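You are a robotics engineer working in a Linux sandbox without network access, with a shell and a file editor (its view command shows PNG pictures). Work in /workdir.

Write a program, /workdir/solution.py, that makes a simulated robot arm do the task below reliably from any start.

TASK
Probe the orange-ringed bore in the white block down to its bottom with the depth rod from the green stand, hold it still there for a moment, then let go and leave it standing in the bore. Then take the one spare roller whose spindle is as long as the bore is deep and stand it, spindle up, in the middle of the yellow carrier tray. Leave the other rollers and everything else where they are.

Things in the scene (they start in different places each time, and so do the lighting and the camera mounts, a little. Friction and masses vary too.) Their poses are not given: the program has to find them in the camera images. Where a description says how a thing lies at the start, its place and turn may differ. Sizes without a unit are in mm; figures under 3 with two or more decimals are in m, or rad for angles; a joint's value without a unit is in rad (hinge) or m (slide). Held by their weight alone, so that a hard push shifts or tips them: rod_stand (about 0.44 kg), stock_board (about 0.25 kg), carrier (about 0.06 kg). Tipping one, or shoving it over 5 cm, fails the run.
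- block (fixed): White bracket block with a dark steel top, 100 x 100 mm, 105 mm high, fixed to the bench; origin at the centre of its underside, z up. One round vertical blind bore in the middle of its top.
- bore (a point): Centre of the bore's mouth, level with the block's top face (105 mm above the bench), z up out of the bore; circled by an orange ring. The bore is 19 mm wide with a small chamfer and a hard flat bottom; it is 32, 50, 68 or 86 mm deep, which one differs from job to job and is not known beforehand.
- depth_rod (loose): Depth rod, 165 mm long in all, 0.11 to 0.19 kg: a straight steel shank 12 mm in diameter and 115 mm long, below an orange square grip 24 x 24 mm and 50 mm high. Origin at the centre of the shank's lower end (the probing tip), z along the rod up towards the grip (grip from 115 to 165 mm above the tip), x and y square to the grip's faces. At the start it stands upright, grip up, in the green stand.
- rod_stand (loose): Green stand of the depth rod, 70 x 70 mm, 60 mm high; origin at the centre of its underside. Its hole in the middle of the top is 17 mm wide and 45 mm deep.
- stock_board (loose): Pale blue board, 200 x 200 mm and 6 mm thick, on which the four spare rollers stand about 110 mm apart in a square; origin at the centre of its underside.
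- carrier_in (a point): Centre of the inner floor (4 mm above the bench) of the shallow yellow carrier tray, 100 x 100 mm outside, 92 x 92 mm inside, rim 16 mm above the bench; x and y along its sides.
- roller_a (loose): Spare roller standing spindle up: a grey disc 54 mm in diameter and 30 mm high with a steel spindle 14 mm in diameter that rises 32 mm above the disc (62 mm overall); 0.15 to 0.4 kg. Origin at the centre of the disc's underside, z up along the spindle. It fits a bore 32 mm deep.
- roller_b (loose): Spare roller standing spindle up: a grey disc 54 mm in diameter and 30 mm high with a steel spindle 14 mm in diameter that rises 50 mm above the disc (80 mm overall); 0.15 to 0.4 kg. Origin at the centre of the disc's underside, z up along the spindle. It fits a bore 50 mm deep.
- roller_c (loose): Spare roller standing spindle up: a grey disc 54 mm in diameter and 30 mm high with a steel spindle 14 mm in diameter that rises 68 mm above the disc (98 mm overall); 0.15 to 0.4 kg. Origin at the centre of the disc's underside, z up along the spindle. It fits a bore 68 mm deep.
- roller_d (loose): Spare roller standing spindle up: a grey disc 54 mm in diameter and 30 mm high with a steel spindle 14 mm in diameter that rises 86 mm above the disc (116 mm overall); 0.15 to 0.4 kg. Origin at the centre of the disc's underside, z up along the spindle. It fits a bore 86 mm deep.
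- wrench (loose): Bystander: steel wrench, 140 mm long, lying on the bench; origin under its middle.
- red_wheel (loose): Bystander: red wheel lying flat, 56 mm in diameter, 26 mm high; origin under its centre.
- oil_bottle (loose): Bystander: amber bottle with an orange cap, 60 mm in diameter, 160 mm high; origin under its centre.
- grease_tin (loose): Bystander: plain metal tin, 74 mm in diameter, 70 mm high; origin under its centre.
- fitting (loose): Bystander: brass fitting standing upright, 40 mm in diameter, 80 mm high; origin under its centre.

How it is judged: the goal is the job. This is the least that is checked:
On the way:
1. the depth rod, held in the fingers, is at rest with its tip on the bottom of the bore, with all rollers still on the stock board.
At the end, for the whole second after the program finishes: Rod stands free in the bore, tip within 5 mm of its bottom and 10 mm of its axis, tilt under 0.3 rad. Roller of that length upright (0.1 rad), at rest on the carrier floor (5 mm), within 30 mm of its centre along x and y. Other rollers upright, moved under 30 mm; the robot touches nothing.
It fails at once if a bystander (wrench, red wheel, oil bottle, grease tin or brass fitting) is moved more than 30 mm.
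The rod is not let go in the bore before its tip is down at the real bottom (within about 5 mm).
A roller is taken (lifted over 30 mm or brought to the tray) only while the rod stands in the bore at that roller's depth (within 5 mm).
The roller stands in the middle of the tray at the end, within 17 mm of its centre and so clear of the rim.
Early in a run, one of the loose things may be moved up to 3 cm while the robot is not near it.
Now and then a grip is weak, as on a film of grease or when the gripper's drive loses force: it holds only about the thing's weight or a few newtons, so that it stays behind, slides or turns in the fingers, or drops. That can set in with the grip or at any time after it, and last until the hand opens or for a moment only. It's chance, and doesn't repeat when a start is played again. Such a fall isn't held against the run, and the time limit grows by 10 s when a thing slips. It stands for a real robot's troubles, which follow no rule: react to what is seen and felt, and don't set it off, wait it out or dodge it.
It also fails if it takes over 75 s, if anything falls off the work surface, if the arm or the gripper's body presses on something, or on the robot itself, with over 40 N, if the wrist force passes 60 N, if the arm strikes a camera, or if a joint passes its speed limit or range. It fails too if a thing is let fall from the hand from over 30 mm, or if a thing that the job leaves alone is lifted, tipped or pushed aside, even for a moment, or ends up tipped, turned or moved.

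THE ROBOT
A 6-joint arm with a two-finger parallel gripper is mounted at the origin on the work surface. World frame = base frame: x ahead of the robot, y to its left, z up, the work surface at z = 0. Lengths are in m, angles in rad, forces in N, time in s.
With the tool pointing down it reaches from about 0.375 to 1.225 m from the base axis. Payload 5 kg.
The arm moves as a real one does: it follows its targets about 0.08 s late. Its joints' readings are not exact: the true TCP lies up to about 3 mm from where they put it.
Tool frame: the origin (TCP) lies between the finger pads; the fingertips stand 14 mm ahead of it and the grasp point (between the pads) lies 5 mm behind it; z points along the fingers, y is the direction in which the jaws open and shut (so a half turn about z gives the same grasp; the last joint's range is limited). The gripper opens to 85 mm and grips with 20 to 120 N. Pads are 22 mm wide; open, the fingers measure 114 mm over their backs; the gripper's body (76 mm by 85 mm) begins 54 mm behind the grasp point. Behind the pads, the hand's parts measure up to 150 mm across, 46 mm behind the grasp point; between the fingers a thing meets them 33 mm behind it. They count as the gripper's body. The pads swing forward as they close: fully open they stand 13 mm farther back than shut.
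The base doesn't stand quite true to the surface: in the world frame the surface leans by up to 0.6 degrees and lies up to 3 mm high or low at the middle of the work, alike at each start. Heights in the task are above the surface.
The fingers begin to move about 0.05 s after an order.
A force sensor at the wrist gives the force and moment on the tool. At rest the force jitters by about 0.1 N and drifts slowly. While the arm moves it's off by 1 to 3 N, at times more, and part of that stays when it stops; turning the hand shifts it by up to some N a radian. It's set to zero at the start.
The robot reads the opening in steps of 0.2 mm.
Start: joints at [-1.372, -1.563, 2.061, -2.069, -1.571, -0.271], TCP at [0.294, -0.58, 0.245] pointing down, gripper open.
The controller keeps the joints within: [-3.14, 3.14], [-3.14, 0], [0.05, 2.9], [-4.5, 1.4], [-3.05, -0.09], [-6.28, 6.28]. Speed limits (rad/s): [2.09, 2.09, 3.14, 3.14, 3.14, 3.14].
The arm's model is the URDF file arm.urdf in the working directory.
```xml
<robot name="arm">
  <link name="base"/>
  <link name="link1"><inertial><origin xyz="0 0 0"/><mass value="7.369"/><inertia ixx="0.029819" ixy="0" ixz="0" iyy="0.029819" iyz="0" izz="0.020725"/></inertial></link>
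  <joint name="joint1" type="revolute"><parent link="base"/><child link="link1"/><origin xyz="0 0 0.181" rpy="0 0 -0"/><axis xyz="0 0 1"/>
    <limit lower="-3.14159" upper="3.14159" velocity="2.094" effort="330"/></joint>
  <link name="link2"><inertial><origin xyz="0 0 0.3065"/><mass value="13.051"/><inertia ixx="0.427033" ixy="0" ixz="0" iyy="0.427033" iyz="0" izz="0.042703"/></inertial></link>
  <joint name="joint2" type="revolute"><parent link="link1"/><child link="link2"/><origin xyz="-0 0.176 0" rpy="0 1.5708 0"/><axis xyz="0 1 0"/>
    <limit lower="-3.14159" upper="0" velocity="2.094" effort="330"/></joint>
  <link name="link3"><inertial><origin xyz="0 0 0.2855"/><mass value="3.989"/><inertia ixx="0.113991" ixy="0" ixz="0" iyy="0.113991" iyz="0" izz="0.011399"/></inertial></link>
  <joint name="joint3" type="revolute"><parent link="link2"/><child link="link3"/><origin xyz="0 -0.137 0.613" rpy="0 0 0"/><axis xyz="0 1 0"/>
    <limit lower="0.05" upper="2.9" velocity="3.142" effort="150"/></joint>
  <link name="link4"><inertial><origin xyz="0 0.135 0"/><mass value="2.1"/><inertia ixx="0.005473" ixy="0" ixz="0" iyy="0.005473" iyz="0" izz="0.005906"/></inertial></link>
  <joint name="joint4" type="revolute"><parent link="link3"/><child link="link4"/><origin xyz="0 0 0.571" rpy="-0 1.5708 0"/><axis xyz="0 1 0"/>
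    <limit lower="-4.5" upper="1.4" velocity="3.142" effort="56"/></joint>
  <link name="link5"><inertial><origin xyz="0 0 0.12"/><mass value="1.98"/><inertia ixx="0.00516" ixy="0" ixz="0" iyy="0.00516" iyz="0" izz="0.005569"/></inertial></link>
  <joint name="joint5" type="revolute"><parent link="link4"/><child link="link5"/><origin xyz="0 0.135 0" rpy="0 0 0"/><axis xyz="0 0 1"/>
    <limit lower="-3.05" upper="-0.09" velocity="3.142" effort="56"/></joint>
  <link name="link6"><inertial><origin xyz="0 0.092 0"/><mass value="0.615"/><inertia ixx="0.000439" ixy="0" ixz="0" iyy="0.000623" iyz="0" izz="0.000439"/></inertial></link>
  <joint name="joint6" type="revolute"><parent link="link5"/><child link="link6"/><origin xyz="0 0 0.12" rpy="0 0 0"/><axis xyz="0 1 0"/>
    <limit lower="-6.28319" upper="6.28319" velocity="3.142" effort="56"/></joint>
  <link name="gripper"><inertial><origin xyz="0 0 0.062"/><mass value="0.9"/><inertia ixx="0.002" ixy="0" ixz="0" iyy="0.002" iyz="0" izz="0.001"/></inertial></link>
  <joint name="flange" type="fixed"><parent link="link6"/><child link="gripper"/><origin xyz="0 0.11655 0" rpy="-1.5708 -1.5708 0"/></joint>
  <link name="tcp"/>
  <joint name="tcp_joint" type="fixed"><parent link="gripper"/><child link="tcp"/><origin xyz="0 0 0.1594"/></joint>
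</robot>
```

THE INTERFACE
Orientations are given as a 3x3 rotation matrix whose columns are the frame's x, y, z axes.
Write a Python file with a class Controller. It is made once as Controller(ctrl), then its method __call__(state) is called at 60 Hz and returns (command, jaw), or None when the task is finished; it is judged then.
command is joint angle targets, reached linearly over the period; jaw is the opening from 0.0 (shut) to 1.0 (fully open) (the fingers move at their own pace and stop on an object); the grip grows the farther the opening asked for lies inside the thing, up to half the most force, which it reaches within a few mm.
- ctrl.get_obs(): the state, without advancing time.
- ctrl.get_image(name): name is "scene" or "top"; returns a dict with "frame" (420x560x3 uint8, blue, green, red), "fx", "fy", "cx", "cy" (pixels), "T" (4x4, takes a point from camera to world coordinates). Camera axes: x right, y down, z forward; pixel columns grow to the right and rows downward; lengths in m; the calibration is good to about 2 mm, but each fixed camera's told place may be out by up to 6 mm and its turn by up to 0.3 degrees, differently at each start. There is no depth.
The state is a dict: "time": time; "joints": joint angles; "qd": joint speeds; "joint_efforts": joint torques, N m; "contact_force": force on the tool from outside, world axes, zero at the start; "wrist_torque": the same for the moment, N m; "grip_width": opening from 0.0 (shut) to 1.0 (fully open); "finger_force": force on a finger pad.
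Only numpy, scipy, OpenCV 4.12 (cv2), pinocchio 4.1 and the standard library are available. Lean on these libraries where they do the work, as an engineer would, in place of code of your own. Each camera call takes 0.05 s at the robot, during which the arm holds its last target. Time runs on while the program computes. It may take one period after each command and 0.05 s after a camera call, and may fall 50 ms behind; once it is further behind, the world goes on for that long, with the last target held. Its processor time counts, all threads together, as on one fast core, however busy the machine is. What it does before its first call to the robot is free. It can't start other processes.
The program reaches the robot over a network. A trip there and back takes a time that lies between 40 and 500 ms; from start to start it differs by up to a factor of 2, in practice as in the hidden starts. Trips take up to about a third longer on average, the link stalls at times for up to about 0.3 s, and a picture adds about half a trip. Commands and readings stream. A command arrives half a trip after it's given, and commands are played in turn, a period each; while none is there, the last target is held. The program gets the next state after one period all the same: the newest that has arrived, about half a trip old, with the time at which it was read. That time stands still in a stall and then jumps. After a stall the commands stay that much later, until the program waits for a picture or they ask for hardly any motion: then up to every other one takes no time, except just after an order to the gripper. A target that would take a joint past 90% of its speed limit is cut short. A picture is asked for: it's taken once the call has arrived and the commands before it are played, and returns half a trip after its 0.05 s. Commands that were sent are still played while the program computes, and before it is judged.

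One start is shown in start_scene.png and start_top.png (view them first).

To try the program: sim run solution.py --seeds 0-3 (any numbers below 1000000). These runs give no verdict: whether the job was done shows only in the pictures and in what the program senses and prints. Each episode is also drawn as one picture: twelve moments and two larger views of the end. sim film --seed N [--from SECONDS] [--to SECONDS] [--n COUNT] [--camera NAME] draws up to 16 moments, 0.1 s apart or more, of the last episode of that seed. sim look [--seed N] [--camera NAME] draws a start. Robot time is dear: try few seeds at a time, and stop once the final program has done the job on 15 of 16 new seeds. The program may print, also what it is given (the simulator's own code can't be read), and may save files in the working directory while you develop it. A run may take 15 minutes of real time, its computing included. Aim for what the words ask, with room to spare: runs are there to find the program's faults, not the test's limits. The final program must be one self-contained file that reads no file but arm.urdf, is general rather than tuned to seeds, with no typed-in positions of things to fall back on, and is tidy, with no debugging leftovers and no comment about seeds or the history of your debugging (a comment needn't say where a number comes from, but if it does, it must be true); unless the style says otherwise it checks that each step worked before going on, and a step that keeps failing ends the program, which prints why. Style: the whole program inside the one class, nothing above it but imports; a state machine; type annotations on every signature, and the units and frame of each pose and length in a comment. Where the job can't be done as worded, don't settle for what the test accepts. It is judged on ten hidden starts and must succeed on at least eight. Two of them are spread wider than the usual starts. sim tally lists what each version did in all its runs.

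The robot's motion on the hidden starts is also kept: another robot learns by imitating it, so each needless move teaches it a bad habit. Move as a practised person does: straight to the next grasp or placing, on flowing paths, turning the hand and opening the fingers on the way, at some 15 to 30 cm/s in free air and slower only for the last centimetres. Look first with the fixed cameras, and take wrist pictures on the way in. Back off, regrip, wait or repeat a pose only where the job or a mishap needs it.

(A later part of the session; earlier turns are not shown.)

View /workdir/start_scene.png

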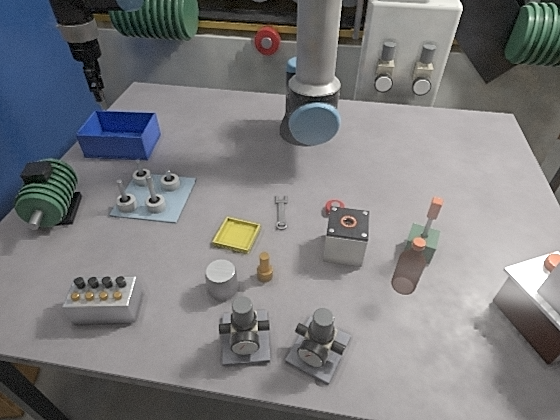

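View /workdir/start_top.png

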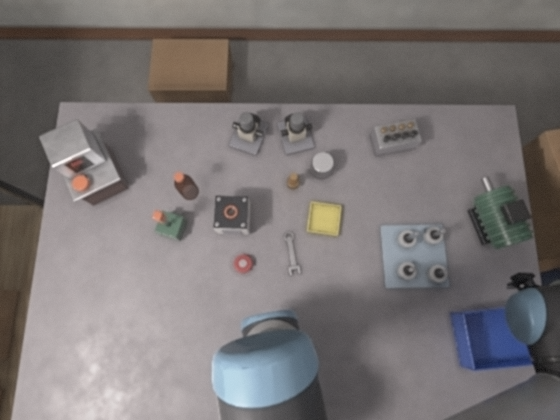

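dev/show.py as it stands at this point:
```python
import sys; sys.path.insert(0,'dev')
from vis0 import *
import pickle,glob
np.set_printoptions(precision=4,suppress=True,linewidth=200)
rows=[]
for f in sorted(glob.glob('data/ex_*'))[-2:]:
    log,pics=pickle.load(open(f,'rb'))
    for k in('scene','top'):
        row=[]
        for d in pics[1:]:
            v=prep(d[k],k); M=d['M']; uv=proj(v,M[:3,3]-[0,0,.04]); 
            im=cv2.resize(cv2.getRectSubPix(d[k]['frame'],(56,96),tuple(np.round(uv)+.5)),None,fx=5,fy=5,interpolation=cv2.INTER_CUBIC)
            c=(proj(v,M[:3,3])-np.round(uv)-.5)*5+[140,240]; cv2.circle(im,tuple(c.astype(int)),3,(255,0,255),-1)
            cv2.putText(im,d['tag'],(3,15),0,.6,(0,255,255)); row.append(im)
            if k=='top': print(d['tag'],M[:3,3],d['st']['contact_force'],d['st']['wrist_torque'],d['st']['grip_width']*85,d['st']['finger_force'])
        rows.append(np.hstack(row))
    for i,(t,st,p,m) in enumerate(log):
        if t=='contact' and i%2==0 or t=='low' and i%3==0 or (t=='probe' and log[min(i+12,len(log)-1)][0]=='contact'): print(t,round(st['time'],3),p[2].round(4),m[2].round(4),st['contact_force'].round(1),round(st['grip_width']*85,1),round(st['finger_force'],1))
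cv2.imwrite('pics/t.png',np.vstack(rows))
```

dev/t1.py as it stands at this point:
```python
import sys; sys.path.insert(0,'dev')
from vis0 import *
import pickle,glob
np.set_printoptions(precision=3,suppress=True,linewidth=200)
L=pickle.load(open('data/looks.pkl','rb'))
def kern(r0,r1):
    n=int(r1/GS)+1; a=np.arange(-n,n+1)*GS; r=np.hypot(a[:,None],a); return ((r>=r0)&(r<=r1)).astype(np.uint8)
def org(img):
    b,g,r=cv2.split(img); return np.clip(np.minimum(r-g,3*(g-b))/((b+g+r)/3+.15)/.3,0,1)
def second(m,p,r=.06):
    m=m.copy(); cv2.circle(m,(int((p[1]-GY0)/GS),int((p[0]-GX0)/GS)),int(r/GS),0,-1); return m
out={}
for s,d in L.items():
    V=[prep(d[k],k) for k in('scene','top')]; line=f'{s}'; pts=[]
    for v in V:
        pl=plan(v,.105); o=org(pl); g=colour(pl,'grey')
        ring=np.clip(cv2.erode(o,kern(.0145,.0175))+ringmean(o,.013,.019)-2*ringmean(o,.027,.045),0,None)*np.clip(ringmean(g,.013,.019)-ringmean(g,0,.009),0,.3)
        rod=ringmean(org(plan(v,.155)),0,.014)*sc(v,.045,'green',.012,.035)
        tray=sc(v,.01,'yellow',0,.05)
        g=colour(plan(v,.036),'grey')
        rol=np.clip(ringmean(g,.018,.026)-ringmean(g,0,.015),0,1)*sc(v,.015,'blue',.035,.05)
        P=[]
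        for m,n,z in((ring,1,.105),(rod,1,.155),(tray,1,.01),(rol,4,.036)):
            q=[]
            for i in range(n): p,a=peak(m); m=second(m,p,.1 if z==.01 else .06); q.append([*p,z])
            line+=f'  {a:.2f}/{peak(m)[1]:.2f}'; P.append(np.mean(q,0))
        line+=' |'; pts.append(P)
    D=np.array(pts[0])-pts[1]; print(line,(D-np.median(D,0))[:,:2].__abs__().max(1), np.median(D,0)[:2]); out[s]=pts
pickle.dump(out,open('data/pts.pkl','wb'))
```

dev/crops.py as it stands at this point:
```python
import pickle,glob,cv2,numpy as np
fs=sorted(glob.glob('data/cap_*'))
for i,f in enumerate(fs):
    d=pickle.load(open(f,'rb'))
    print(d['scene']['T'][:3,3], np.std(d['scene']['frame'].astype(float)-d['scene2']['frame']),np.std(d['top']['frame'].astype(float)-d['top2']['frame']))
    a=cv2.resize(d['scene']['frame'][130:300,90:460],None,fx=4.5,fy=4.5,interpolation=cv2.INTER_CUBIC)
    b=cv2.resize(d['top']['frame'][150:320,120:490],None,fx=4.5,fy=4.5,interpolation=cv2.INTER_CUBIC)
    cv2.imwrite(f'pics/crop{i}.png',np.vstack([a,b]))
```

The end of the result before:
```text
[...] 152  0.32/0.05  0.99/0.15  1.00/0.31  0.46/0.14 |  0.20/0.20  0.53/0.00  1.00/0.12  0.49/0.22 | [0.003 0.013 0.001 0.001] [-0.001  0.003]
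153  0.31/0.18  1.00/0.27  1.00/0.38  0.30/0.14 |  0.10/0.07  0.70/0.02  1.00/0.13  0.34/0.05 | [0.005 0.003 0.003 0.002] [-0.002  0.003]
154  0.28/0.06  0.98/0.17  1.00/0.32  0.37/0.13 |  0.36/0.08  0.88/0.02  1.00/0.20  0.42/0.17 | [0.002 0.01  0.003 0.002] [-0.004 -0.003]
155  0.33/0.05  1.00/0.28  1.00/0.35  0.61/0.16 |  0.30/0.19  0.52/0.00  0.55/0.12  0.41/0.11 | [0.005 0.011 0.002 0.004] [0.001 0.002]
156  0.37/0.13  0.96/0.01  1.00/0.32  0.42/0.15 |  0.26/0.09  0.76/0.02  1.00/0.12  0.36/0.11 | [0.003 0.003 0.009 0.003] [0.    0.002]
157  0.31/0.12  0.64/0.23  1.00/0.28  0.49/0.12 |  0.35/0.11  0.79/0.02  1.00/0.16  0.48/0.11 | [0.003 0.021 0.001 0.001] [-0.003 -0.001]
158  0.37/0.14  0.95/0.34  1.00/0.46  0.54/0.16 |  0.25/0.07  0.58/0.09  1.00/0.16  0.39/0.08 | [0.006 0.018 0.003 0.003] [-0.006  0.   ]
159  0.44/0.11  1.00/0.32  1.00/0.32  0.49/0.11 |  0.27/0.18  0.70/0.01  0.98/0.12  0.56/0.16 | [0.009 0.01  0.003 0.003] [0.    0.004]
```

```bash
cd /workdir; cat > dev/t2.py <<'E'
exec(open('dev/t1.py').read().split('out={}')[0])
crops=[]
from scipy.ndimage import maximum_filter
for s,d in L.items():
    V=[prep(d[k],k) for k in('scene','top')]; ms=[]; line=f'{s}'
    for v in V:
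        pl=plan(v,.105); o=org(pl); g=colour(pl,'grey')
        ring=np.clip((cv2.erode(o,kern(.0145,.0175))+ringmean(o,.013,.019)-2*cv2.dilate(o,kern(.033,.036)))/.4,0,1)*np.clip((ringmean(g,.013,.019)-ringmean(g,0,.009))/.15,0,1)
        p,a=peak(ring); line+=f' {a:.2f}/{peak(second(ring,p))[1]:.2f}'; ms.append(ring)
    J=np.prod([cv2.dilate(m,kern(0,.012))+.1 for m in ms],0); p,a=peak(J); print(line,f' {a:.2f}/{peak(second(J,p))[1]:.2f}',p)
    crops.append(np.vstack([cv2.resize(cv2.getRectSubPix(d[k]['frame'],(40,40),tuple(proj(v,np.r_[p,.105]))),None,fx=3,fy=3) for v,k in zip(V,('scene','top'))]))
cv2.imwrite('pics/t.png',np.vstack([np.hstack(crops[i:i+15]) for i in range(0,60,15)]))
E
python3 dev/t2.py | awk '{printf "%s | ", $0; if (NR%2==0) print ""}'
```

View /workdir/pics/t.png

```text
100 1.00/0.12 1.00/0.40  1.21/0.05 [0.688 0.16 ] | 101 1.00/0.03 1.00/0.99  1.21/0.11 [0.574 0.022] | 
102 1.00/0.33 1.00/0.95  1.21/0.11 [0.604 0.223] | 103 1.00/0.18 1.00/0.20  1.21/0.03 [0.634 0.175] | 
104 1.00/0.02 1.00/1.00  1.21/0.11 [0.514 0.067] | 105 1.00/0.00 1.00/0.82  1.21/0.09 [0.493 0.088] | 
106 1.00/0.15 1.00/0.36  1.21/0.05 [0.628 0.241] | 107 1.00/0.01 0.98/0.43  1.19/0.05 [0.658 0.19 ] | 
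108 1.00/0.10 1.00/0.29  1.21/0.04 [0.496 0.19 ] | 109 1.00/0.05 1.00/0.97  1.21/0.11 [0.631 0.169] | 
110 1.00/0.22 1.00/1.00  1.21/0.11 [0.52 0.04] | 111 1.00/0.16 1.00/0.79  1.21/0.09 [0.424 0.088] | 
112 1.00/0.07 1.00/1.00  1.21/0.11 [0.532 0.178] | 113 0.19/0.12 1.00/0.22  0.24/0.03 [0.571 0.088] | 
114 1.00/0.04 1.00/1.00  1.21/0.11 [0.49  0.007] | 115 1.00/0.07 1.00/0.92  1.21/0.10 [0.556 0.094] | 
116 1.00/0.49 1.00/0.34  1.21/0.06 [0.544 0.07 ] | 117 1.00/0.15 1.00/1.00  1.21/0.11 [0.49  0.223] | 
118 1.00/0.09 1.00/0.90  1.21/0.10 [0.619 0.091] | 119 1.00/0.03 0.74/0.72  0.92/0.08 [0.628 0.214] | 
120 1.00/0.21 1.00/0.65  1.21/0.08 [0.463 0.043] | 121 1.00/0.06 1.00/0.90  1.21/0.10 [0.583 0.175] | 
122 1.00/0.03 0.84/0.78  0.90/0.09 [0.592 0.244] | 123 1.00/0.03 1.00/0.93  1.21/0.10 [0.577 0.217] | 
124 1.00/0.18 1.00/1.00  1.21/0.11 [0.553 0.13 ] | 125 1.00/0.08 1.00/0.23  1.21/0.03 [0.616 0.196] | 
126 1.00/0.05 1.00/0.76  1.21/0.09 [0.451 0.115] | 127 1.00/0.29 1.00/0.76  1.21/0.09 [0.415 0.151] | 
128 1.00/0.08 1.00/1.00  1.21/0.11 [0.574 0.055] | 129 1.00/0.28 1.00/0.76  1.21/0.09 [0.43  0.034] | 
130 1.00/0.21 1.00/0.41  1.21/0.05 [0.532 0.091] | 131 1.00/0.04 1.00/0.38  1.21/0.05 [0.628 0.058] | 
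132 1.00/0.04 1.00/0.90  1.21/0.10 [0.568 0.127] | 133 1.00/0.07 1.00/0.19  1.21/0.03 [0.547 0.178] | 
134 1.00/0.27 1.00/0.44  1.21/0.05 [0.619 0.241] | 135 1.00/0.03 1.00/0.91  1.21/0.10 [0.643 0.067] | 
136 0.31/0.05 1.00/0.40  0.45/0.05 [0.475 0.166] | 137 1.00/0.07 1.00/0.72  1.21/0.08 [0.646 0.157] | 
138 1.00/0.02 1.00/0.56  1.21/0.07 [0.583 0.208] | 139 1.00/0.03 1.00/1.00  1.21/0.11 [0.55  0.073] | 
140 1.00/0.18 0.77/0.61  0.62/0.09 [0.673 0.163] | 141 1.00/0.06 1.00/0.30  1.21/0.04 [0.607 0.217] | 
142 1.00/0.11 1.00/0.08  1.21/0.02 [0.673 0.142] | 143 1.00/0.08 1.00/0.67  1.21/0.08 [0.613 0.175] | 
144 1.00/0.23 0.75/0.43  0.93/0.05 [0.46  0.097] | 145 1.00/0.04 1.00/0.52  1.21/0.06 [0.634 0.076] | 
146 1.00/0.25 1.00/0.65  1.21/0.08 [0.46  0.199] | 147 1.00/0.22 1.00/0.48  1.21/0.06 [0.565 0.199] | 
148 1.00/0.02 1.00/0.89  1.21/0.10 [0.496 0.13 ] | 149 1.00/0.09 1.00/0.73  1.21/0.08 [0.499 0.103] | 
150 1.00/0.05 1.00/0.28  1.21/0.04 [0.472 0.166] | 151 1.00/0.03 1.00/0.69  1.21/0.08 [0.67  0.145] | 
152 1.00/0.21 1.00/1.00  1.21/0.11 [0.559 0.169] | 153 1.00/0.53 0.90/0.67  1.10/0.08 [0.637 0.145] | 
154 1.00/0.06 1.00/0.21  1.21/0.03 [0.4   0.151] | 155 1.00/0.04 1.00/0.98  1.21/0.11 [0.472 0.223] | 
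156 1.00/0.11 1.00/0.99  1.21/0.11 [0.472 0.166] | 157 1.00/0.13 1.00/0.40  1.21/0.05 [0.583 0.178] | 
158 1.00/0.25 1.00/0.41  1.21/0.05 [0.559 0.151] | 159 1.00/0.03 1.00/0.59  1.21/0.07 [0.643 0.238] |
```

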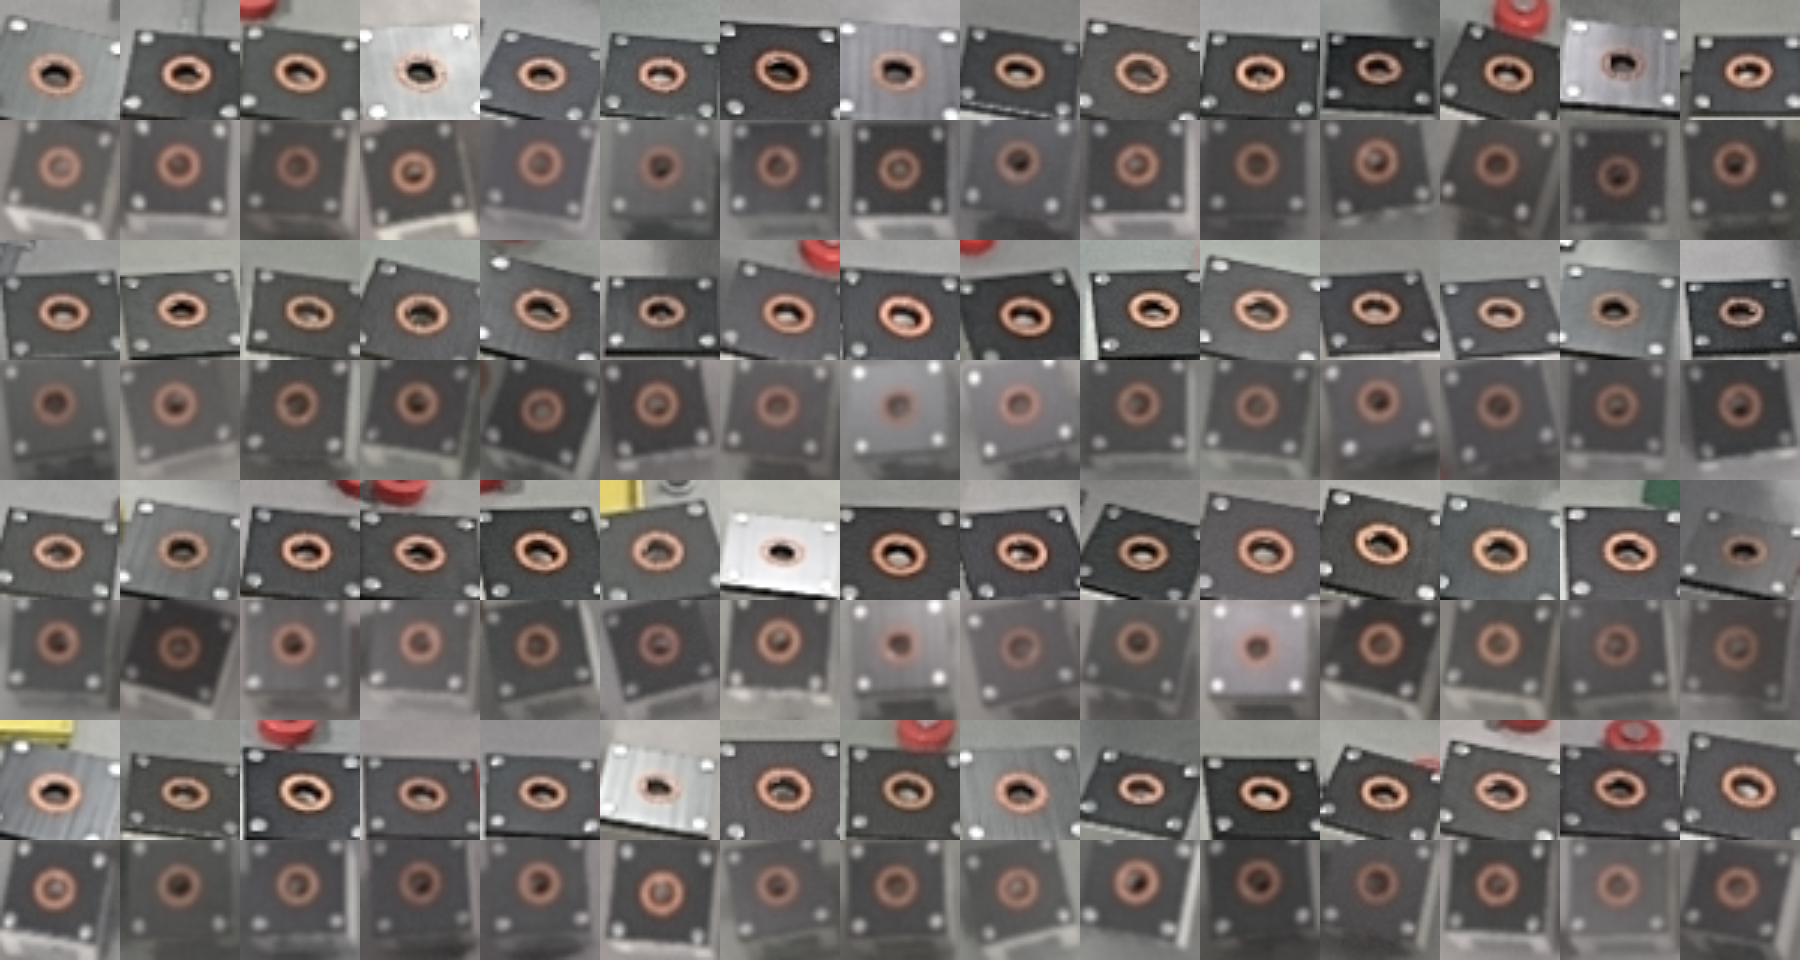

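```bash
cd /workdir; cat > solution.py <<'E'
from __future__ import annotations

from collections import Counter
from typing import Any, Callable, Generator

import cv2
import numpy as np
import pinocchio as pin
from scipy.optimize import least_squares, linear_sum_assignment


class Controller:
    """Gauges the bore with the depth rod, then puts the roller that fits it into the tray.

    A state machine: each state is a generator that yields once per control period and
    returns the name of the next state.

    Lengths are in m, angles in rad, times in s, forces in N. Points, directions and poses are
    in the world frame unless a comment names another. A "height" is measured from the bench.
    The rod's frame has its origin at the tip, a roller's under its disc; z runs up along each.
    """

    PERIOD = 1 / 60  # s
    UP = np.array([0.0, 0.0, 1.0])  # world frame
    HAND_DOWN = np.diag([1.0, -1.0, -1.0])  # tool axes in the frame of an upright thing

    # Sizes of things, m.
    DEPTHS = np.array([0.032, 0.050, 0.068, 0.086])  # bore depths, also the spindle lengths
    BLOCK_HEIGHT, BLOCK_RADIUS = 0.105, 0.071  # the radius takes in the corners
    RING_RADII = (0.0135, 0.019)
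    SHANK_RADIUS, SHANK_LENGTH, ROD_LENGTH = 0.006, 0.115, 0.165
    GRIP_WIDTH, GRIP_CENTRE = 0.024, 0.140  # the centre is measured from the rod's tip
    STAND_WIDTH, STAND_HEIGHT, STAND_FLOOR = 0.070, 0.060, 0.015
    DISC_RADIUS, DISC_HEIGHT, HUB_RADIUS, SPINDLE_RADIUS = 0.027, 0.030, 0.0155, 0.007
    BOARD_HEIGHT = 0.006
    TRAY_WIDTH, TRAY_FLOOR, TRAY_RIM = 0.100, 0.004, 0.016
    BOTTLE_HEIGHT, BOTTLE_RADIUS = 0.160, 0.030
    CLUTTER_HEIGHT = 0.080  # tallest of the bystanders that are not looked for

    # The hand, m; offsets are along the tool's z axis.
    STROKE = 0.085
    FINGERTIP = 0.014  # ahead of the TCP
    GRASP_POINT = 0.005  # behind the TCP
    ROD_OPENING, ROLLER_OPENING = 0.060, 0.045

    # Motion and touch.
    FAST, NEAR, TOUCH = 0.28, 0.12, 0.012  # m/s: in free air, close to things, into contact
    TURN_RATE = 1.2  # rad/s
    RAMP_TICKS = 30  # periods over which a change of velocity is spread
    TOUCH_LEAD = 0.003  # m, the most that the target may run ahead of the arm when feeling down
    TOUCH_FORCE, BUMP_FORCE = 4.5, 15.0  # N
    MAX_TRIES = 5

    # Plan views: world x of the first row and y of the first column, cell size (m), rows, columns.
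    PLAN_ORIGIN, PLAN_CELL, PLAN_SHAPE = np.array([0.20, -0.66]), 0.003, (260, 440)
    COLOURS = np.eye(3)  # channel mixes for shape fitting, applied to blue, green, red
    CHROMA = np.array([[-1.0, -0.5], [0.0, 1.0], [1.0, -0.5]])

    Steps = Generator[None, None, Any]
    Shape = Callable[[np.ndarray], list[np.ndarray]]

    class Failure(Exception):
        """A step cannot be done; the program ends."""

    class View:
        """One white-balanced picture with its camera model."""

        def __init__(self, shot: dict[str, Any], shift: np.ndarray, blur: float) -> None:
            frame = shot["frame"].astype(np.float32)
            self.image = frame / np.median(frame[130:330:4, 100:460:4], axis=(0, 1))
            intrinsics = np.array([[shot["fx"], 0, shot["cx"]], [0, shot["fy"], shot["cy"]], [0, 0, 1]])
            self.matrix = intrinsics @ shot["T"][:3, :3].T  # world direction to homogeneous pixel
            self.told = shot["T"][:3, 3]  # m, world frame: the camera's told place
            self.shift = shift  # m, world frame: correction to it, shared by all its pictures
            self.blur = blur  # pixels

        @property
        def eye(self) -> np.ndarray:
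            """The camera's corrected place (m, world frame)."""
            return self.told + self.shift

        def project(self, points: np.ndarray) -> np.ndarray:
            """Pixels of points (m, world frame)."""
            pixels = (points - self.eye) @ self.matrix.T
            return pixels[..., :2] / pixels[..., 2:]

        def ray(self, pixel: np.ndarray) -> np.ndarray:
            """Unit line of sight (world frame) through a pixel."""
            direction = np.linalg.solve(self.matrix, [*pixel, 1.0])
            return direction / np.linalg.norm(direction)

        def locate(self, pixel: np.ndarray, z: float) -> np.ndarray:
            """The point (m, world frame) at level z that is seen at a pixel."""
            ray = self.ray(pixel)
            return self.eye + ray * (z - self.eye[2]) / ray[2]

        def sample(self, points: np.ndarray) -> np.ndarray:
            """Colours seen at a two-dimensional array of points (m, world frame)."""
            return cv2.remap(self.image, self.project(points).astype(np.float32), None,
                             cv2.INTER_LINEAR, borderMode=cv2.BORDER_REPLICATE)

        def cover(self, body: np.ndarray, pixels: np.ndarray) -> np.ndarray:
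            """Share of each pixel covered by the convex hull of points (m, world frame)."""
            outline = self.project(body)
            outline = outline[cv2.convexHull(outline.astype(np.float32), returnPoints=False)[:, 0]]
            edges = np.roll(outline, -1, axis=0) - outline
            normals = edges[:, ::-1] * [1, -1] / (np.hypot(*edges.T)[:, None] + 1e-9)
            distance = (normals @ pixels.T - (normals * outline).sum(1)[:, None]).max(0)
            return 0.5 - 0.5 * np.tanh(distance / self.blur)

    def __init__(self, ctrl: Any) -> None:
        cv2.setNumThreads(1)
        self.ctrl = ctrl
        self.model = pin.buildModelFromUrdf("arm.urdf")
        self.data = self.model.createData()
        self.tcp_frame = self.model.getFrameId("tcp")
        self.states: dict[str, Callable[[], Controller.Steps]] = {
            "survey": self._survey,
            "reach_rod": self._reach_rod,
            "grip_rod": self._grip_rod,
            "carry_rod": self._carry_rod,
            "aim": self._aim,
            "probe": self._probe,
            "gauge": self._gauge,
            "find_rod": self._find_rod,
            "reach_roller": self._reach_roller,
            "grip_roller": self._grip_roller,
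            "carry_roller": self._carry_roller,
            "set_down": self._set_down,
            "find_roller": self._find_roller,
            "verify": self._verify,
        }
        self.state = "survey"
        self.machine = self._run()

        self.reading: dict[str, Any] = {}
        self.joints = np.zeros(6)  # rad, commanded
        self.target = pin.SE3.Identity()  # commanded tool pose (m, world frame)
        self.opening = self.STROKE  # m, commanded
        self.held = pin.SE3.Identity()  # pose of the thing to be held (m, tool frame)
        self.held_width = 0.0  # m

        self.shifts = {"scene": np.zeros(3), "top": np.zeros(3)}  # m, world frame
        self.empty: dict[str, Controller.View] = {}  # pictures without the hand in the work
        self.bore = np.zeros(3)  # m, world frame: centre of the mouth
        self.stand = np.zeros(3)  # m, world frame: centre of the underside
        self.tray = np.zeros(3)  # m, world frame: centre of the inner floor
        self.bottle = np.zeros(3)  # m, world frame: centre of the cap's top
        self.rollers = np.zeros((4, 3))  # m, world frame: centres of the discs' top faces
        self.rod = pin.SE3.Identity()  # m, world frame: the rod while it is not held
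        self.spindle_votes = np.zeros((4, 4))  # evidence per roller and length
        self.spindles = self.DEPTHS.copy()  # m, per roller
        self.depth = 0.0  # m, the bore's
        self.chosen = 0  # index of the roller that fits
        self.misses = 0  # landings of the rod beside the bore

    def __call__(self, state: dict[str, Any]) -> tuple[np.ndarray, float] | None:
        self.reading = state
        try:
            next(self.machine)
        except StopIteration:
            return None
        except self.Failure as failure:
            print(f"Stopped in state '{self.state}': {failure}")
            return None
        return self.joints.copy(), self.opening / self.STROKE

    def _run(self) -> Steps:
        self.joints = np.array(self.reading["joints"])
        self.target = self._tool_pose(self.joints)
        visits: Counter[str] = Counter()
        while self.state != "done":
            visits[self.state] += 1
            if visits[self.state] > self.MAX_TRIES + self.misses:
                raise self.Failure("the step keeps failing")
            self.state = yield from self.states[self.state]()
        print(f"Done: the bore is {self.depth * 1000:.0f} mm deep and its roller is in the tray.")

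    # ------------------------------------------------------------------ states: the rod

    def _survey(self) -> Steps:
        """Find everything in both cameras and bring the two into agreement."""
        yield
        self.empty = {name: self._look(name) for name in self.shifts}
        if not self._find_things(*self.empty.values()):
            print("Not everything was found; looking again.")
            return "survey"
        return "reach_rod"

    def _reach_rod(self) -> Steps:
        """Go above the rod in its stand; see there how the fingers and the rod really stand."""
        self.opening = self.ROD_OPENING
        self.held = self._grasp_on(self.GRIP_CENTRE).inverse()
        self.rod = self._facing_camera(self.rod, np.pi / 2)
        hover = self._raised(self._tool_for(self.rod), 0.060)
        legs = [(hover, self.FAST)]
        if np.linalg.norm(hover.translation[:2] - self.target.translation[:2]) > 0.1:
            legs.insert(0, (self._raised(hover, 0.030), self.FAST))
        yield from self._travel(legs)
        view = yield from self._settle_and_look()
        self._calibrate(view)
        if not self._refind_standing_rod(view):
            return "find_rod"
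        return "grip_rod"

    def _grip_rod(self) -> Steps:
        if (yield from self._grip(self._tool_for(self.rod), self.GRIP_WIDTH)):
            return "carry_rod"
        print("The grip on the rod is not sound; trying again.")
        return (yield from self._let_rod_go())

    def _carry_rod(self) -> Steps:
        """Draw the rod out and bring its tip above the bore, the grip facing the scene camera."""
        start = self.target * self.held
        hover = self._over_bore(0.030)
        level = self._clear_level(start.translation, self.bore, self.GRIP_WIDTH,
                                  [(self.bottle, self.BOTTLE_RADIUS)], self.bore[2] + 0.045)
        legs = [(self._raised(start, max(level - start.translation[2], 0.0)), 0.2),
                (self._raised(hover, level - hover.translation[2]), self.FAST),
                (hover, self.NEAR)]
        if (yield from self._carry(legs)):
            return "aim"
        print("The rod slipped out of the fingers.")
        return (yield from self._let_rod_go())

    def _aim(self) -> Steps:
        """See how the rod sits in the fingers and where its tip is, relative to the ring."""
        view = yield from self._settle_and_look()
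        if not (self._holding() and self._measure_held_rod(view)):
            print("The rod is not in the fingers as it should be.")
            return (yield from self._let_rod_go())
        return "probe"

    def _probe(self) -> Steps:
        """Lower the rod into the bore until it meets something firm."""
        search = [(0, 0), (0, 0), (1, 0), (-1, 0), (0, 1), (0, -1)]  # x, y of the rod's frame
        if self.misses >= len(search):
            raise self.Failure("the rod does not go into the bore")
        entry = self._over_bore(0.009)
        entry.translation = entry.act(0.004 * np.array([*search[self.misses], 0.0]))
        floor = self.bore[2] - self.DEPTHS[-1] - 0.018
        if (yield from self._feel_down(entry, floor)):
            return "gauge"
        if self._holding():
            raise self.Failure("no bottom was felt in the bore")
        print("The rod slipped out of the fingers.")
        return (yield from self._let_rod_go())

    def _gauge(self) -> Steps:
        """Hold still and read the depth by touch and by sight; let go only on the real bottom."""
        yield from self._wait(0.3)
        view = self._look("scene")
        rod = self._measured_pose() * self.held
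        felt = self.bore[2] - rod.translation[2]
        offset, quality = self._fit_grip(view, rod, np.arange(-0.024, 0.017, 0.008))
        seen = felt - offset[2]
        depth = self.DEPTHS[np.argmin(abs(self.DEPTHS - seen))]
        if quality > 0.5 and abs(seen - depth) < 0.007:
            self.depth = depth
            self.rod = self._raised(rod, offset[2])
            self._recheck_stock(view)
            yield from self._wait(0.5)
            yield from self._release(self.ROD_OPENING)
            return "reach_roller"
        print(f"The rod stopped {seen * 1000:.0f} mm down, which is no bottom; aiming again.")
        self.misses += 1
        if abs(seen) < 0.007 and abs(offset[2]) < 0.004:
            self._set_bore_level(rod.translation[2])
        if (yield from self._carry([(self._raised(rod, max(seen, 0.0) + 0.025), self.NEAR)])):
            return "aim"
        return (yield from self._let_rod_go())

    def _let_rod_go(self) -> Steps:
        """After a mishap: open the hand and name the state that gets the rod back."""
        rod = self.target * self.held
        yield from self._release(self.ROD_OPENING)
        over_stand = np.linalg.norm((rod.translation - self.stand)[:2]) < 0.025
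        self.rod = pin.SE3(rod.rotation, self.stand + self.STAND_FLOOR * self.UP) if over_stand else rod
        return "reach_rod" if over_stand else "find_rod"

    def _find_rod(self) -> Steps:
        """Swing the arm out of both cameras' way, find the fallen rod and go above it."""
        high = max(self.target.translation[2], self.bore[2] + self.ROD_LENGTH + 0.02)
        aside = pin.utils.rotate("z", -0.9) @ self.bore
        aside *= 0.55 / np.hypot(*aside[:2])
        upright = self._facing_camera(pin.SE3(self._level(self.target.rotation), aside), np.pi)
        yield from self._travel([
            (self._raised(self.target, high - self.target.translation[2]), self.FAST),
            (pin.SE3(upright.rotation @ self.HAND_DOWN, np.array([*aside[:2], high])), self.FAST)])
        scene = yield from self._settle_and_look()
        self._calibrate(scene)
        if not self._find_loose_rod(scene, self._look("top")):
            print("The rod is not to be seen.")
            return "find_rod"
        self._plan_loose_rod_grasp()
        grasp = self._tool_for(self.rod)
        hover = grasp * pin.SE3(np.eye(3), -0.060 * self.UP)
        yield from self._travel([(self._raised(hover, max(high - hover.translation[2], 0.0)), self.FAST),
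                                 (hover, self.FAST)])
        return "grip_rod"

    # ------------------------------------------------------------------ states: the roller

    def _reach_roller(self) -> Steps:
        """Go above the roller that fits; see there that it is in place and the rod stands."""
        self.chosen = int(np.argmin(abs(self.spindles - self.depth)))
        self.opening = self.ROLLER_OPENING if self.state == "reach_roller" else self.opening
        self.held = self._grasp_on(self.DISC_HEIGHT + max(self.depth - 0.022, 0.025)).inverse()
        grasp = self._tool_for(self._roller_pose(self._roller_base(self.chosen)))
        above_stock = self.rollers[:, 2].max() + self.DEPTHS[-1] + self.FINGERTIP + 0.015
        hover = self._raised(grasp, above_stock - grasp.translation[2])
        here = self.target.translation
        rod_top = self.rod.act(self.ROD_LENGTH * self.UP)
        level = self._clear_level(here, hover.translation, 0.06,
                                  [(rod_top, self.GRIP_WIDTH), (self.bottle, self.BOTTLE_RADIUS)],
                                  above_stock - self.FINGERTIP) + self.FINGERTIP
        legs = [(self._raised(self.target, max(level + 0.005 - here[2], 0.0)), 0.2),
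                (self._raised(hover, (level - above_stock) * 0.7), self.FAST), (hover, self.FAST)]
        yield from self._travel(legs)
        view = yield from self._settle_and_look()
        self._calibrate(view)
        if not self._rod_stands(view):
            print("The rod does not stand in the bore.")
            return "find_rod"
        if not self._refind_roller(view, self.chosen, 0.04):
            return "find_roller"
        return "grip_roller"

    def _grip_roller(self) -> Steps:
        roller = pin.SE3((self.target * self.held).rotation, self._roller_base(self.chosen))
        if (yield from self._grip(self._tool_for(roller), 2 * self.SPINDLE_RADIUS)):
            return "carry_roller"
        print("The grip on the roller is not sound; trying again.")
        yield from self._release(self.ROLLER_OPENING)
        return "reach_roller"

    def _carry_roller(self) -> Steps:
        """Lift the roller over whatever lies on the way and bring it above the tray."""
        start = self.target * self.held
        hover = self._raised(self._roller_pose(self.tray), 0.035)
        level = self._clear_level(start.translation, self.tray, self.DISC_RADIUS,
                                  self._obstacles(), self.CLUTTER_HEIGHT + 0.025)
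        legs = [(self._raised(start, level - start.translation[2]), 0.2),
                (self._raised(hover, level - hover.translation[2]), self.FAST), (hover, 0.2)]
        if np.linalg.norm((start.translation - self.tray)[:2]) < self.TRAY_WIDTH / 2 + self.DISC_RADIUS:
            legs = [(self._raised(start, hover.translation[2] - start.translation[2]), self.NEAR),
                    (hover, self.NEAR)]
        if (yield from self._carry(legs)):
            return "set_down"
        print("The roller slipped out of the fingers.")
        return "find_roller"

    def _set_down(self) -> Steps:
        """See how low the roller hangs, lower it until the tray bears it, and let go."""
        view = yield from self._settle_and_look()
        self._refind_tray(view)
        self._measure_held_roller(view)
        entry = self._raised(pin.SE3((self.target * self.held).rotation, self.tray), 0.010)
        if not (self._holding() and (yield from self._feel_down(entry, self.tray[2] - 0.035))):
            print("The roller slipped out of the fingers.")
            return "find_roller"
        self.rollers[self.chosen] = self.tray + self.DISC_HEIGHT * self.UP
        yield from self._release(self.ROLLER_OPENING)
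        return "verify"

    def _find_roller(self) -> Steps:
        """After a mishap: open the hand and look for the roller around the place it was lost."""
        self.opening = self.ROLLER_OPENING
        last = self.target.translation
        clear = self.BOARD_HEIGHT + self.DISC_HEIGHT + self.DEPTHS[-1] + self.FINGERTIP + 0.015
        if last[2] < clear:
            yield from self._travel([(self._raised(self.target, clear - last[2]), self.NEAR)])
        yield from self._wait(0.4)
        view = self._look("scene")
        self.rollers[self.chosen, :2] = last[:2]
        if not self._refind_roller(view, self.chosen, 0.15):
            print("The roller is not to be seen standing.")
            return "find_roller"
        return "verify" if self._roller_in_tray() else "reach_roller"

    def _verify(self) -> Steps:
        """Draw the hand off the spindle and check the result."""
        clear = self.tray[2] + self.DISC_HEIGHT + self.depth + self.FINGERTIP + 0.035
        if self.target.translation[2] < clear:
            yield from self._travel([(self._raised(self.target, clear - self.target.translation[2]), 0.2)])
        view = yield from self._settle_and_look()
        if not self._refind_roller(view, self.chosen, 0.04):
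            return "find_roller"
        if not self._roller_in_tray():
            print("The roller is off the middle of the tray.")
            return "reach_roller"
        if not self._rod_stands(view):
            raise self.Failure("the rod no longer stands in the bore")
        return "done"

    # ------------------------------------------------------------------ poses and planning

    def _raised(self, pose: pin.SE3, rise: float) -> pin.SE3:
        """A pose (world frame) moved up by rise (m)."""
        return pin.SE3(pose.rotation, pose.translation + rise * self.UP)

    def _tool_for(self, thing: pin.SE3) -> pin.SE3:
        """The tool pose that goes with a pose of the held thing (both m, world frame)."""
        return thing * self.held.inverse()

    def _grasp_on(self, height: float, lean: float = 0.0) -> pin.SE3:
        """Tool pose (thing's frame) gripping its axis at height (m), leaning about the jaws' axis."""
        grasp = pin.SE3(pin.utils.rotate("y", lean) @ self.HAND_DOWN, height * self.UP)
        return grasp * pin.SE3(np.eye(3), self.GRASP_POINT * self.UP)

    def _level(self, tool: np.ndarray) -> np.ndarray:
        """The upright thing's axes (world frame) that share the jaws' axis of a tool rotation."""
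        return pin.utils.rotate("z", np.arctan2(tool[0, 1], -tool[1, 1]))

    def _facing_camera(self, thing: pin.SE3, symmetry: float) -> pin.SE3:
        """Turn a pose (world frame) about its axis, in steps of symmetry (rad), so that x points
        towards the scene camera as nearly as may be; the camera then sees between the fingers."""
        towards = thing.actInv(self.empty["scene"].eye)
        turn = np.round(np.arctan2(towards[1], towards[0]) / symmetry) * symmetry
        return thing * pin.SE3(pin.utils.rotate("z", turn), np.zeros(3))

    def _bearing(self, point: np.ndarray) -> float:
        """Direction (rad, about the world's z) from a point to the scene camera."""
        towards = self.empty["scene"].eye - point
        return float(np.arctan2(towards[1], towards[0]))

    def _over_bore(self, gap: float) -> pin.SE3:
        """Upright rod pose (m, world frame) with the tip gap above the mouth."""
        return pin.SE3(pin.utils.rotate("z", self._bearing(self.bore)), self.bore + gap * self.UP)

    def _roller_base(self, index: int) -> np.ndarray:
        """Centre of a roller's underside (m, world frame)."""
        return self.rollers[index] - self.DISC_HEIGHT * self.UP

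    def _obstacles(self) -> list[tuple[np.ndarray, float]]:
        """Top centres (m, world frame) and radii (m) of the tall things around the roller."""
        spindles = [(self.rollers[i] + self.spindles[i] * self.UP, self.SPINDLE_RADIUS)
                    for i in range(4) if i != self.chosen]
        return spindles + [(self.bore, self.BLOCK_RADIUS), (self.bottle, self.BOTTLE_RADIUS),
                           (self.rod.act(self.ROD_LENGTH * self.UP), self.GRIP_WIDTH)]

    def _gap(self, point: np.ndarray, start: np.ndarray, end: np.ndarray) -> float:
        """Distance (m), seen from above, of a point from a segment (world frame)."""
        along, offset = (end - start)[:2], (point - start)[:2]
        share = np.clip(offset @ along / (along @ along + 1e-12), 0.0, 1.0)
        return float(np.linalg.norm(offset - share * along))

    def _clear_level(self, start: np.ndarray, end: np.ndarray, radius: float,
                     obstacles: list[tuple[np.ndarray, float]], lowest: float) -> float:
        """World z (m) at which a load of a radius (m) passes over the obstacles near a path."""
        return max([lowest] + [top[2] + 0.025 for top, size in obstacles
                               if self._gap(top, start, end) < radius + size + 0.015])

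    def _roller_pose(self, base: np.ndarray) -> pin.SE3:
        """Upright roller pose (m, world frame), turned so that the hand clears its neighbours."""
        knuckles = base[2] + self.held.inverse().translation[2] + 0.025  # m, world z
        costs = []
        turns = np.radians(np.arange(-90, 91, 10))
        for turn in turns:
            reach = 0.055 * pin.utils.rotate("z", self._bearing(base) + turn)[:, 1]
            room = min([self._gap(top, base - reach, base + reach) - size - 0.022
                        for top, size in self._obstacles() if top[2] > knuckles] + [0.020])
            costs.append(abs(turn) * 0.008 - room)
        return pin.SE3(pin.utils.rotate("z", self._bearing(base) + turns[np.argmin(costs)]), base)

    def _roller_in_tray(self) -> bool:
        return bool(np.linalg.norm((self.rollers[self.chosen] - self.tray)[:2]) < 0.011)

    def _plan_loose_rod_grasp(self) -> None:
        """Choose the grasp on a fallen rod. A lying one is taken with the hand aslant, so that
        the hand need not lie flat to stand it up."""
        axis = self.rod.rotation[:, 2]
        tilt = np.arccos(np.clip(axis[2], -1.0, 1.0))
        if tilt < 0.4:
            self.rod = self._facing_camera(self.rod, np.pi / 2)
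            self.held = self._grasp_on(self.GRIP_CENTRE).inverse()
            return
        across = np.cross(self.UP, axis)
        across /= np.linalg.norm(across)
        self.rod = pin.SE3(np.column_stack([np.cross(across, axis), across, axis]), self.rod.translation)
        grasp = self._grasp_on(self.GRIP_CENTRE, -min(tilt, 0.95))
        lowest = (self.rod * grasp).act(np.array([[0.011], [0.0], [self.FINGERTIP]]).ravel())[2]
        lowest = min(lowest, (self.rod * grasp).act(np.array([-0.011, 0.0, self.FINGERTIP]))[2])
        grasp.translation = grasp.translation + self.rod.rotation.T @ self.UP * max(0.005 - lowest, 0.0)
        self.held = grasp.inverse()
        self.opening = self.ROLLER_OPENING

    # ------------------------------------------------------------------ motion

    def _tool_pose(self, joints: np.ndarray) -> pin.SE3:
        """Tool pose (m, world frame) at joint angles (rad)."""
        pin.framesForwardKinematics(self.model, self.data, joints)
        return self.data.oMf[self.tcp_frame].copy()

    def _measured_pose(self) -> pin.SE3:
        """Tool pose (m, world frame) according to the newest reading."""
        return self._tool_pose(np.asarray(self.reading["joints"]))

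    def _force(self) -> np.ndarray:
        """Force on the tool (N, world axes)."""
        return np.array(self.reading["contact_force"])

    def _width(self) -> float:
        """Opening of the fingers (m)."""
        return self.reading["grip_width"] * self.STROKE

    def _holding(self) -> bool:
        return self._width() > self.held_width - 0.006

    def _command(self, pose: pin.SE3) -> None:
        """Set the joint targets for a tool pose (m, world frame) close to the last one."""
        joints = self.joints
        for _ in range(2):
            now = self._tool_pose(joints)
            error = np.r_[pose.translation - now.translation, pin.log3(pose.rotation @ now.rotation.T)]
            jacobian = pin.computeFrameJacobian(self.model, self.data, joints, self.tcp_frame,
                                                pin.LOCAL_WORLD_ALIGNED)
            joints = joints + np.linalg.solve(jacobian, error)
        if (np.any(joints < self.model.lowerPositionLimit + 0.03)
                or np.any(joints > self.model.upperPositionLimit - 0.03)
                or np.any(abs(joints - self.joints) > 5 * self.model.velocityLimit * self.PERIOD)):
            raise self.Failure("the pose is out of the arm's reach")
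        self.joints, self.target = joints, pose

    def _wait(self, seconds: float) -> Steps:
        for _ in range(round(seconds / self.PERIOD)):
            yield

    def _path(self, legs: list[tuple[pin.SE3, float]], run_out: float) -> np.ndarray:
        """One row per period of TCP position (m, world frame) and rotation vector from the present
        target, along straight legs (tool pose, m/s) with rounded corners. The path ends sinking
        at run_out (m/s)."""
        knots, times = [np.r_[self.target.translation, np.zeros(3)]], [0.0]
        for pose, speed in legs:
            knots.append(np.r_[pose.translation, pin.log3(pose.rotation @ self.target.rotation.T)])
            step = knots[-1] - knots[-2]
            times.append(times[-1] + max(np.linalg.norm(step[:3]) / speed,
                                         np.linalg.norm(step[3:]) / self.TURN_RATE, 1e-4))
        ramp = self.RAMP_TICKS * self.PERIOD
        knots.append(knots[-1] - np.r_[run_out * ramp * self.UP, np.zeros(3)])
        times.append(times[-1] + ramp)
        clock = np.arange(-ramp + 2 * self.PERIOD, times[-1], self.PERIOD)
        window = np.hanning(self.RAMP_TICKS)
        return np.column_stack([np.convolve(np.interp(clock, times, column), window / window.sum(), "valid")
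                                for column in np.transpose(knots)])

    def _move(self, legs: list[tuple[pin.SE3, float]], loaded: bool = False, run_out: float = 0.0) -> Steps:
        """Follow legs (tool pose in the world frame, m/s). Returns "arrived", "bumped" or, having
        slowed to a stop because the load has left the fingers, "lost"."""
        path, rotation, rest = self._path(legs, run_out), self.target.rotation.copy(), self._force()
        phase, rate, lost = 0.0, 1.0, False
        while phase < len(path) - 1 and rate > 0:
            if np.linalg.norm(self._force() - rest) > self.BUMP_FORCE:
                self.joints = np.array(self.reading["joints"])
                self.target = self._measured_pose()
                return "bumped"
            lost = lost or (loaded and not self._holding())
            rate -= 0.08 * lost
            phase = min(phase + max(rate, 0.0), len(path) - 1)
            index = min(int(phase), len(path) - 2)
            row = path[index] + (phase - index) * (path[index + 1] - path[index])
            self._command(pin.SE3(pin.exp3(row[3:]) @ rotation, row[:3]))
            yield
        return "lost" if lost else "arrived"

    def _travel(self, legs: list[tuple[pin.SE3, float]]) -> Steps:
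        """Move the empty hand along legs (tool pose in the world frame, m/s)."""
        if (yield from self._move(legs)) == "bumped":
            yield from self._wait(0.2)
            raise self.Failure("the hand ran into something")

    def _carry(self, legs: list[tuple[pin.SE3, float]]) -> Steps:
        """Move the held thing along legs (its pose in the world frame, m/s); True if still held."""
        outcome = yield from self._move([(self._tool_for(pose), speed) for pose, speed in legs], loaded=True)
        if outcome == "bumped":
            yield from self._wait(0.2)
            raise self.Failure("the load ran into something")
        return outcome == "arrived"

    def _grip(self, grasp: pin.SE3, width: float) -> Steps:
        """Move in to a tool pose (m, world frame) and close; True on a firm grip of width (m)."""
        back = self.target.translation - grasp.translation
        lined_up = grasp * pin.SE3(np.eye(3), 0.75 * (back @ grasp.rotation[:, 2]) * self.UP)
        if (yield from self._move([(lined_up, self.NEAR), (grasp, self.NEAR)])) == "bumped":
            return False
        self.opening, self.held_width = 0.0, width
        widths: list[float] = []
        while len(widths) * self.PERIOD < 1.5:
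            yield
            widths.append(self._width())
            firm = self.reading["finger_force"] > 20.0
            if len(widths) > 5 and firm and widths[-5] - widths[-1] < 0.0005:
                return abs(widths[-1] - width) < 0.004
        return False

    def _release(self, opening: float) -> Steps:
        """Open the fingers to opening (m) and wait until they are off the thing."""
        self.opening = opening
        for _ in range(round(2.0 / self.PERIOD)):
            yield
            if self._width() > self.held_width + 0.008:
                return
        raise self.Failure("the fingers do not open")

    def _feel_down(self, entry: pin.SE3, floor: float) -> Steps:
        """Bring the held thing to entry (m, world frame), then lower it, giving way sideways, no
        farther than world z floor (m). True once it rests lightly on something firm."""
        rest = self._force()
        tool = self._tool_for(entry)
        lowest = tool.translation[2] - (entry.translation[2] - floor)
        if (yield from self._move([(tool, 0.07)], loaded=True, run_out=self.TOUCH)) == "lost":
            return False
        entering = self.target.translation[2]
        for _ in range(round(25.0 / self.PERIOD)):
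            if not self._holding() or self.target.translation[2] < lowest:
                break
            force, point = self._force() - rest, self.target.translation.copy()
            level = self._measured_pose().translation[2]
            sideways = np.linalg.norm(force[:2])
            if force[2] > self.TOUCH_FORCE:
                glancing = sideways > 0.6 * force[2]
                point[:2] += 0.001 * force[:2] / sideways if glancing else 0.0
                point[2] = level - 0.0004
                self._command(pin.SE3(self.target.rotation, point))
                yield from self._wait(0.35)
                if not glancing and (self._force() - rest)[2] > 0.5 * self.TOUCH_FORCE:
                    return True
                continue
            if sideways > 3.0:
                point[:2] += 0.003 * self.PERIOD * force[:2] / sideways
            room = point[2] - (min(level, entering) - self.TOUCH_LEAD)
            point[2] -= np.clip(room / 3, 0.0, self.TOUCH * self.PERIOD)
            self._command(pin.SE3(self.target.rotation, point))
            yield
        return False

    # ------------------------------------------------------------------ vision: tools

    def _look(self, name: str) -> View:
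        view = self.View(self.ctrl.get_image(name), self.shifts[name], {"scene": 0.7, "top": 1.3}[name])
        self.reading = self.ctrl.get_obs()
        return view

    def _settle_and_look(self) -> Steps:
        yield from self._wait(0.05)
        return self._look("scene")

    def _tint(self, image: np.ndarray, name: str) -> np.ndarray:
        """How strongly, from 0 to 1, each pixel has a named colour; "grey" is its brightness."""
        blue, green, red = cv2.split(image)
        grey = (blue + green + red) / 3
        if name == "grey":
            return grey
        if name == "orange":
            excess = np.minimum(red - green, 3 * (green - blue)) / 0.3
        elif name == "warm":
            excess = (red - blue) / 0.45
        elif name == "green":
            excess = (green - np.maximum(red, blue)) / 0.08
        elif name == "yellow":
            excess = (np.minimum(green, red) - blue - 0.5 * abs(red - green)) / 0.2
        else:
            excess = (blue - red) / 0.08
        return np.clip(excess / (grey + 0.15), 0.0, 1.0)

    def _plan(self, view: View, z: float, tint: str) -> np.ndarray:
        """A tint of the picture, redrawn as a plan of the plane at world z (m)."""
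        corner = np.r_[self.PLAN_ORIGIN, z] - view.eye
        cells = np.column_stack([[0, self.PLAN_CELL, 0], [self.PLAN_CELL, 0, 0], corner])
        plan = cv2.warpPerspective(view.image, view.matrix @ cells, self.PLAN_SHAPE[::-1],
                                   flags=cv2.INTER_LINEAR | cv2.WARP_INVERSE_MAP, borderValue=(1, 1, 1))
        return self._tint(plan, tint)

    def _annulus(self, inner: float, outer: float) -> np.ndarray:
        """Mask of the plan cells between two radii (m)."""
        count = int(outer / self.PLAN_CELL)
        steps = np.arange(-count, count + 1) * self.PLAN_CELL
        radii = np.hypot(steps[:, None], steps)
        return ((radii >= inner) & (radii <= outer)).astype(np.uint8)

    def _mean(self, plan: np.ndarray, inner: float, outer: float) -> np.ndarray:
        """Mean of a plan between two radii (m) around each cell."""
        mask = self._annulus(inner, outer).astype(np.float32)
        return cv2.filter2D(plan, -1, mask / mask.sum())

    def _around(self, point: np.ndarray, radius: float) -> np.ndarray:
        """Mask of the plan cells within radius (m) of a point (m, world frame)."""
        row, column = np.round((point[:2] - self.PLAN_ORIGIN) / self.PLAN_CELL).astype(int)
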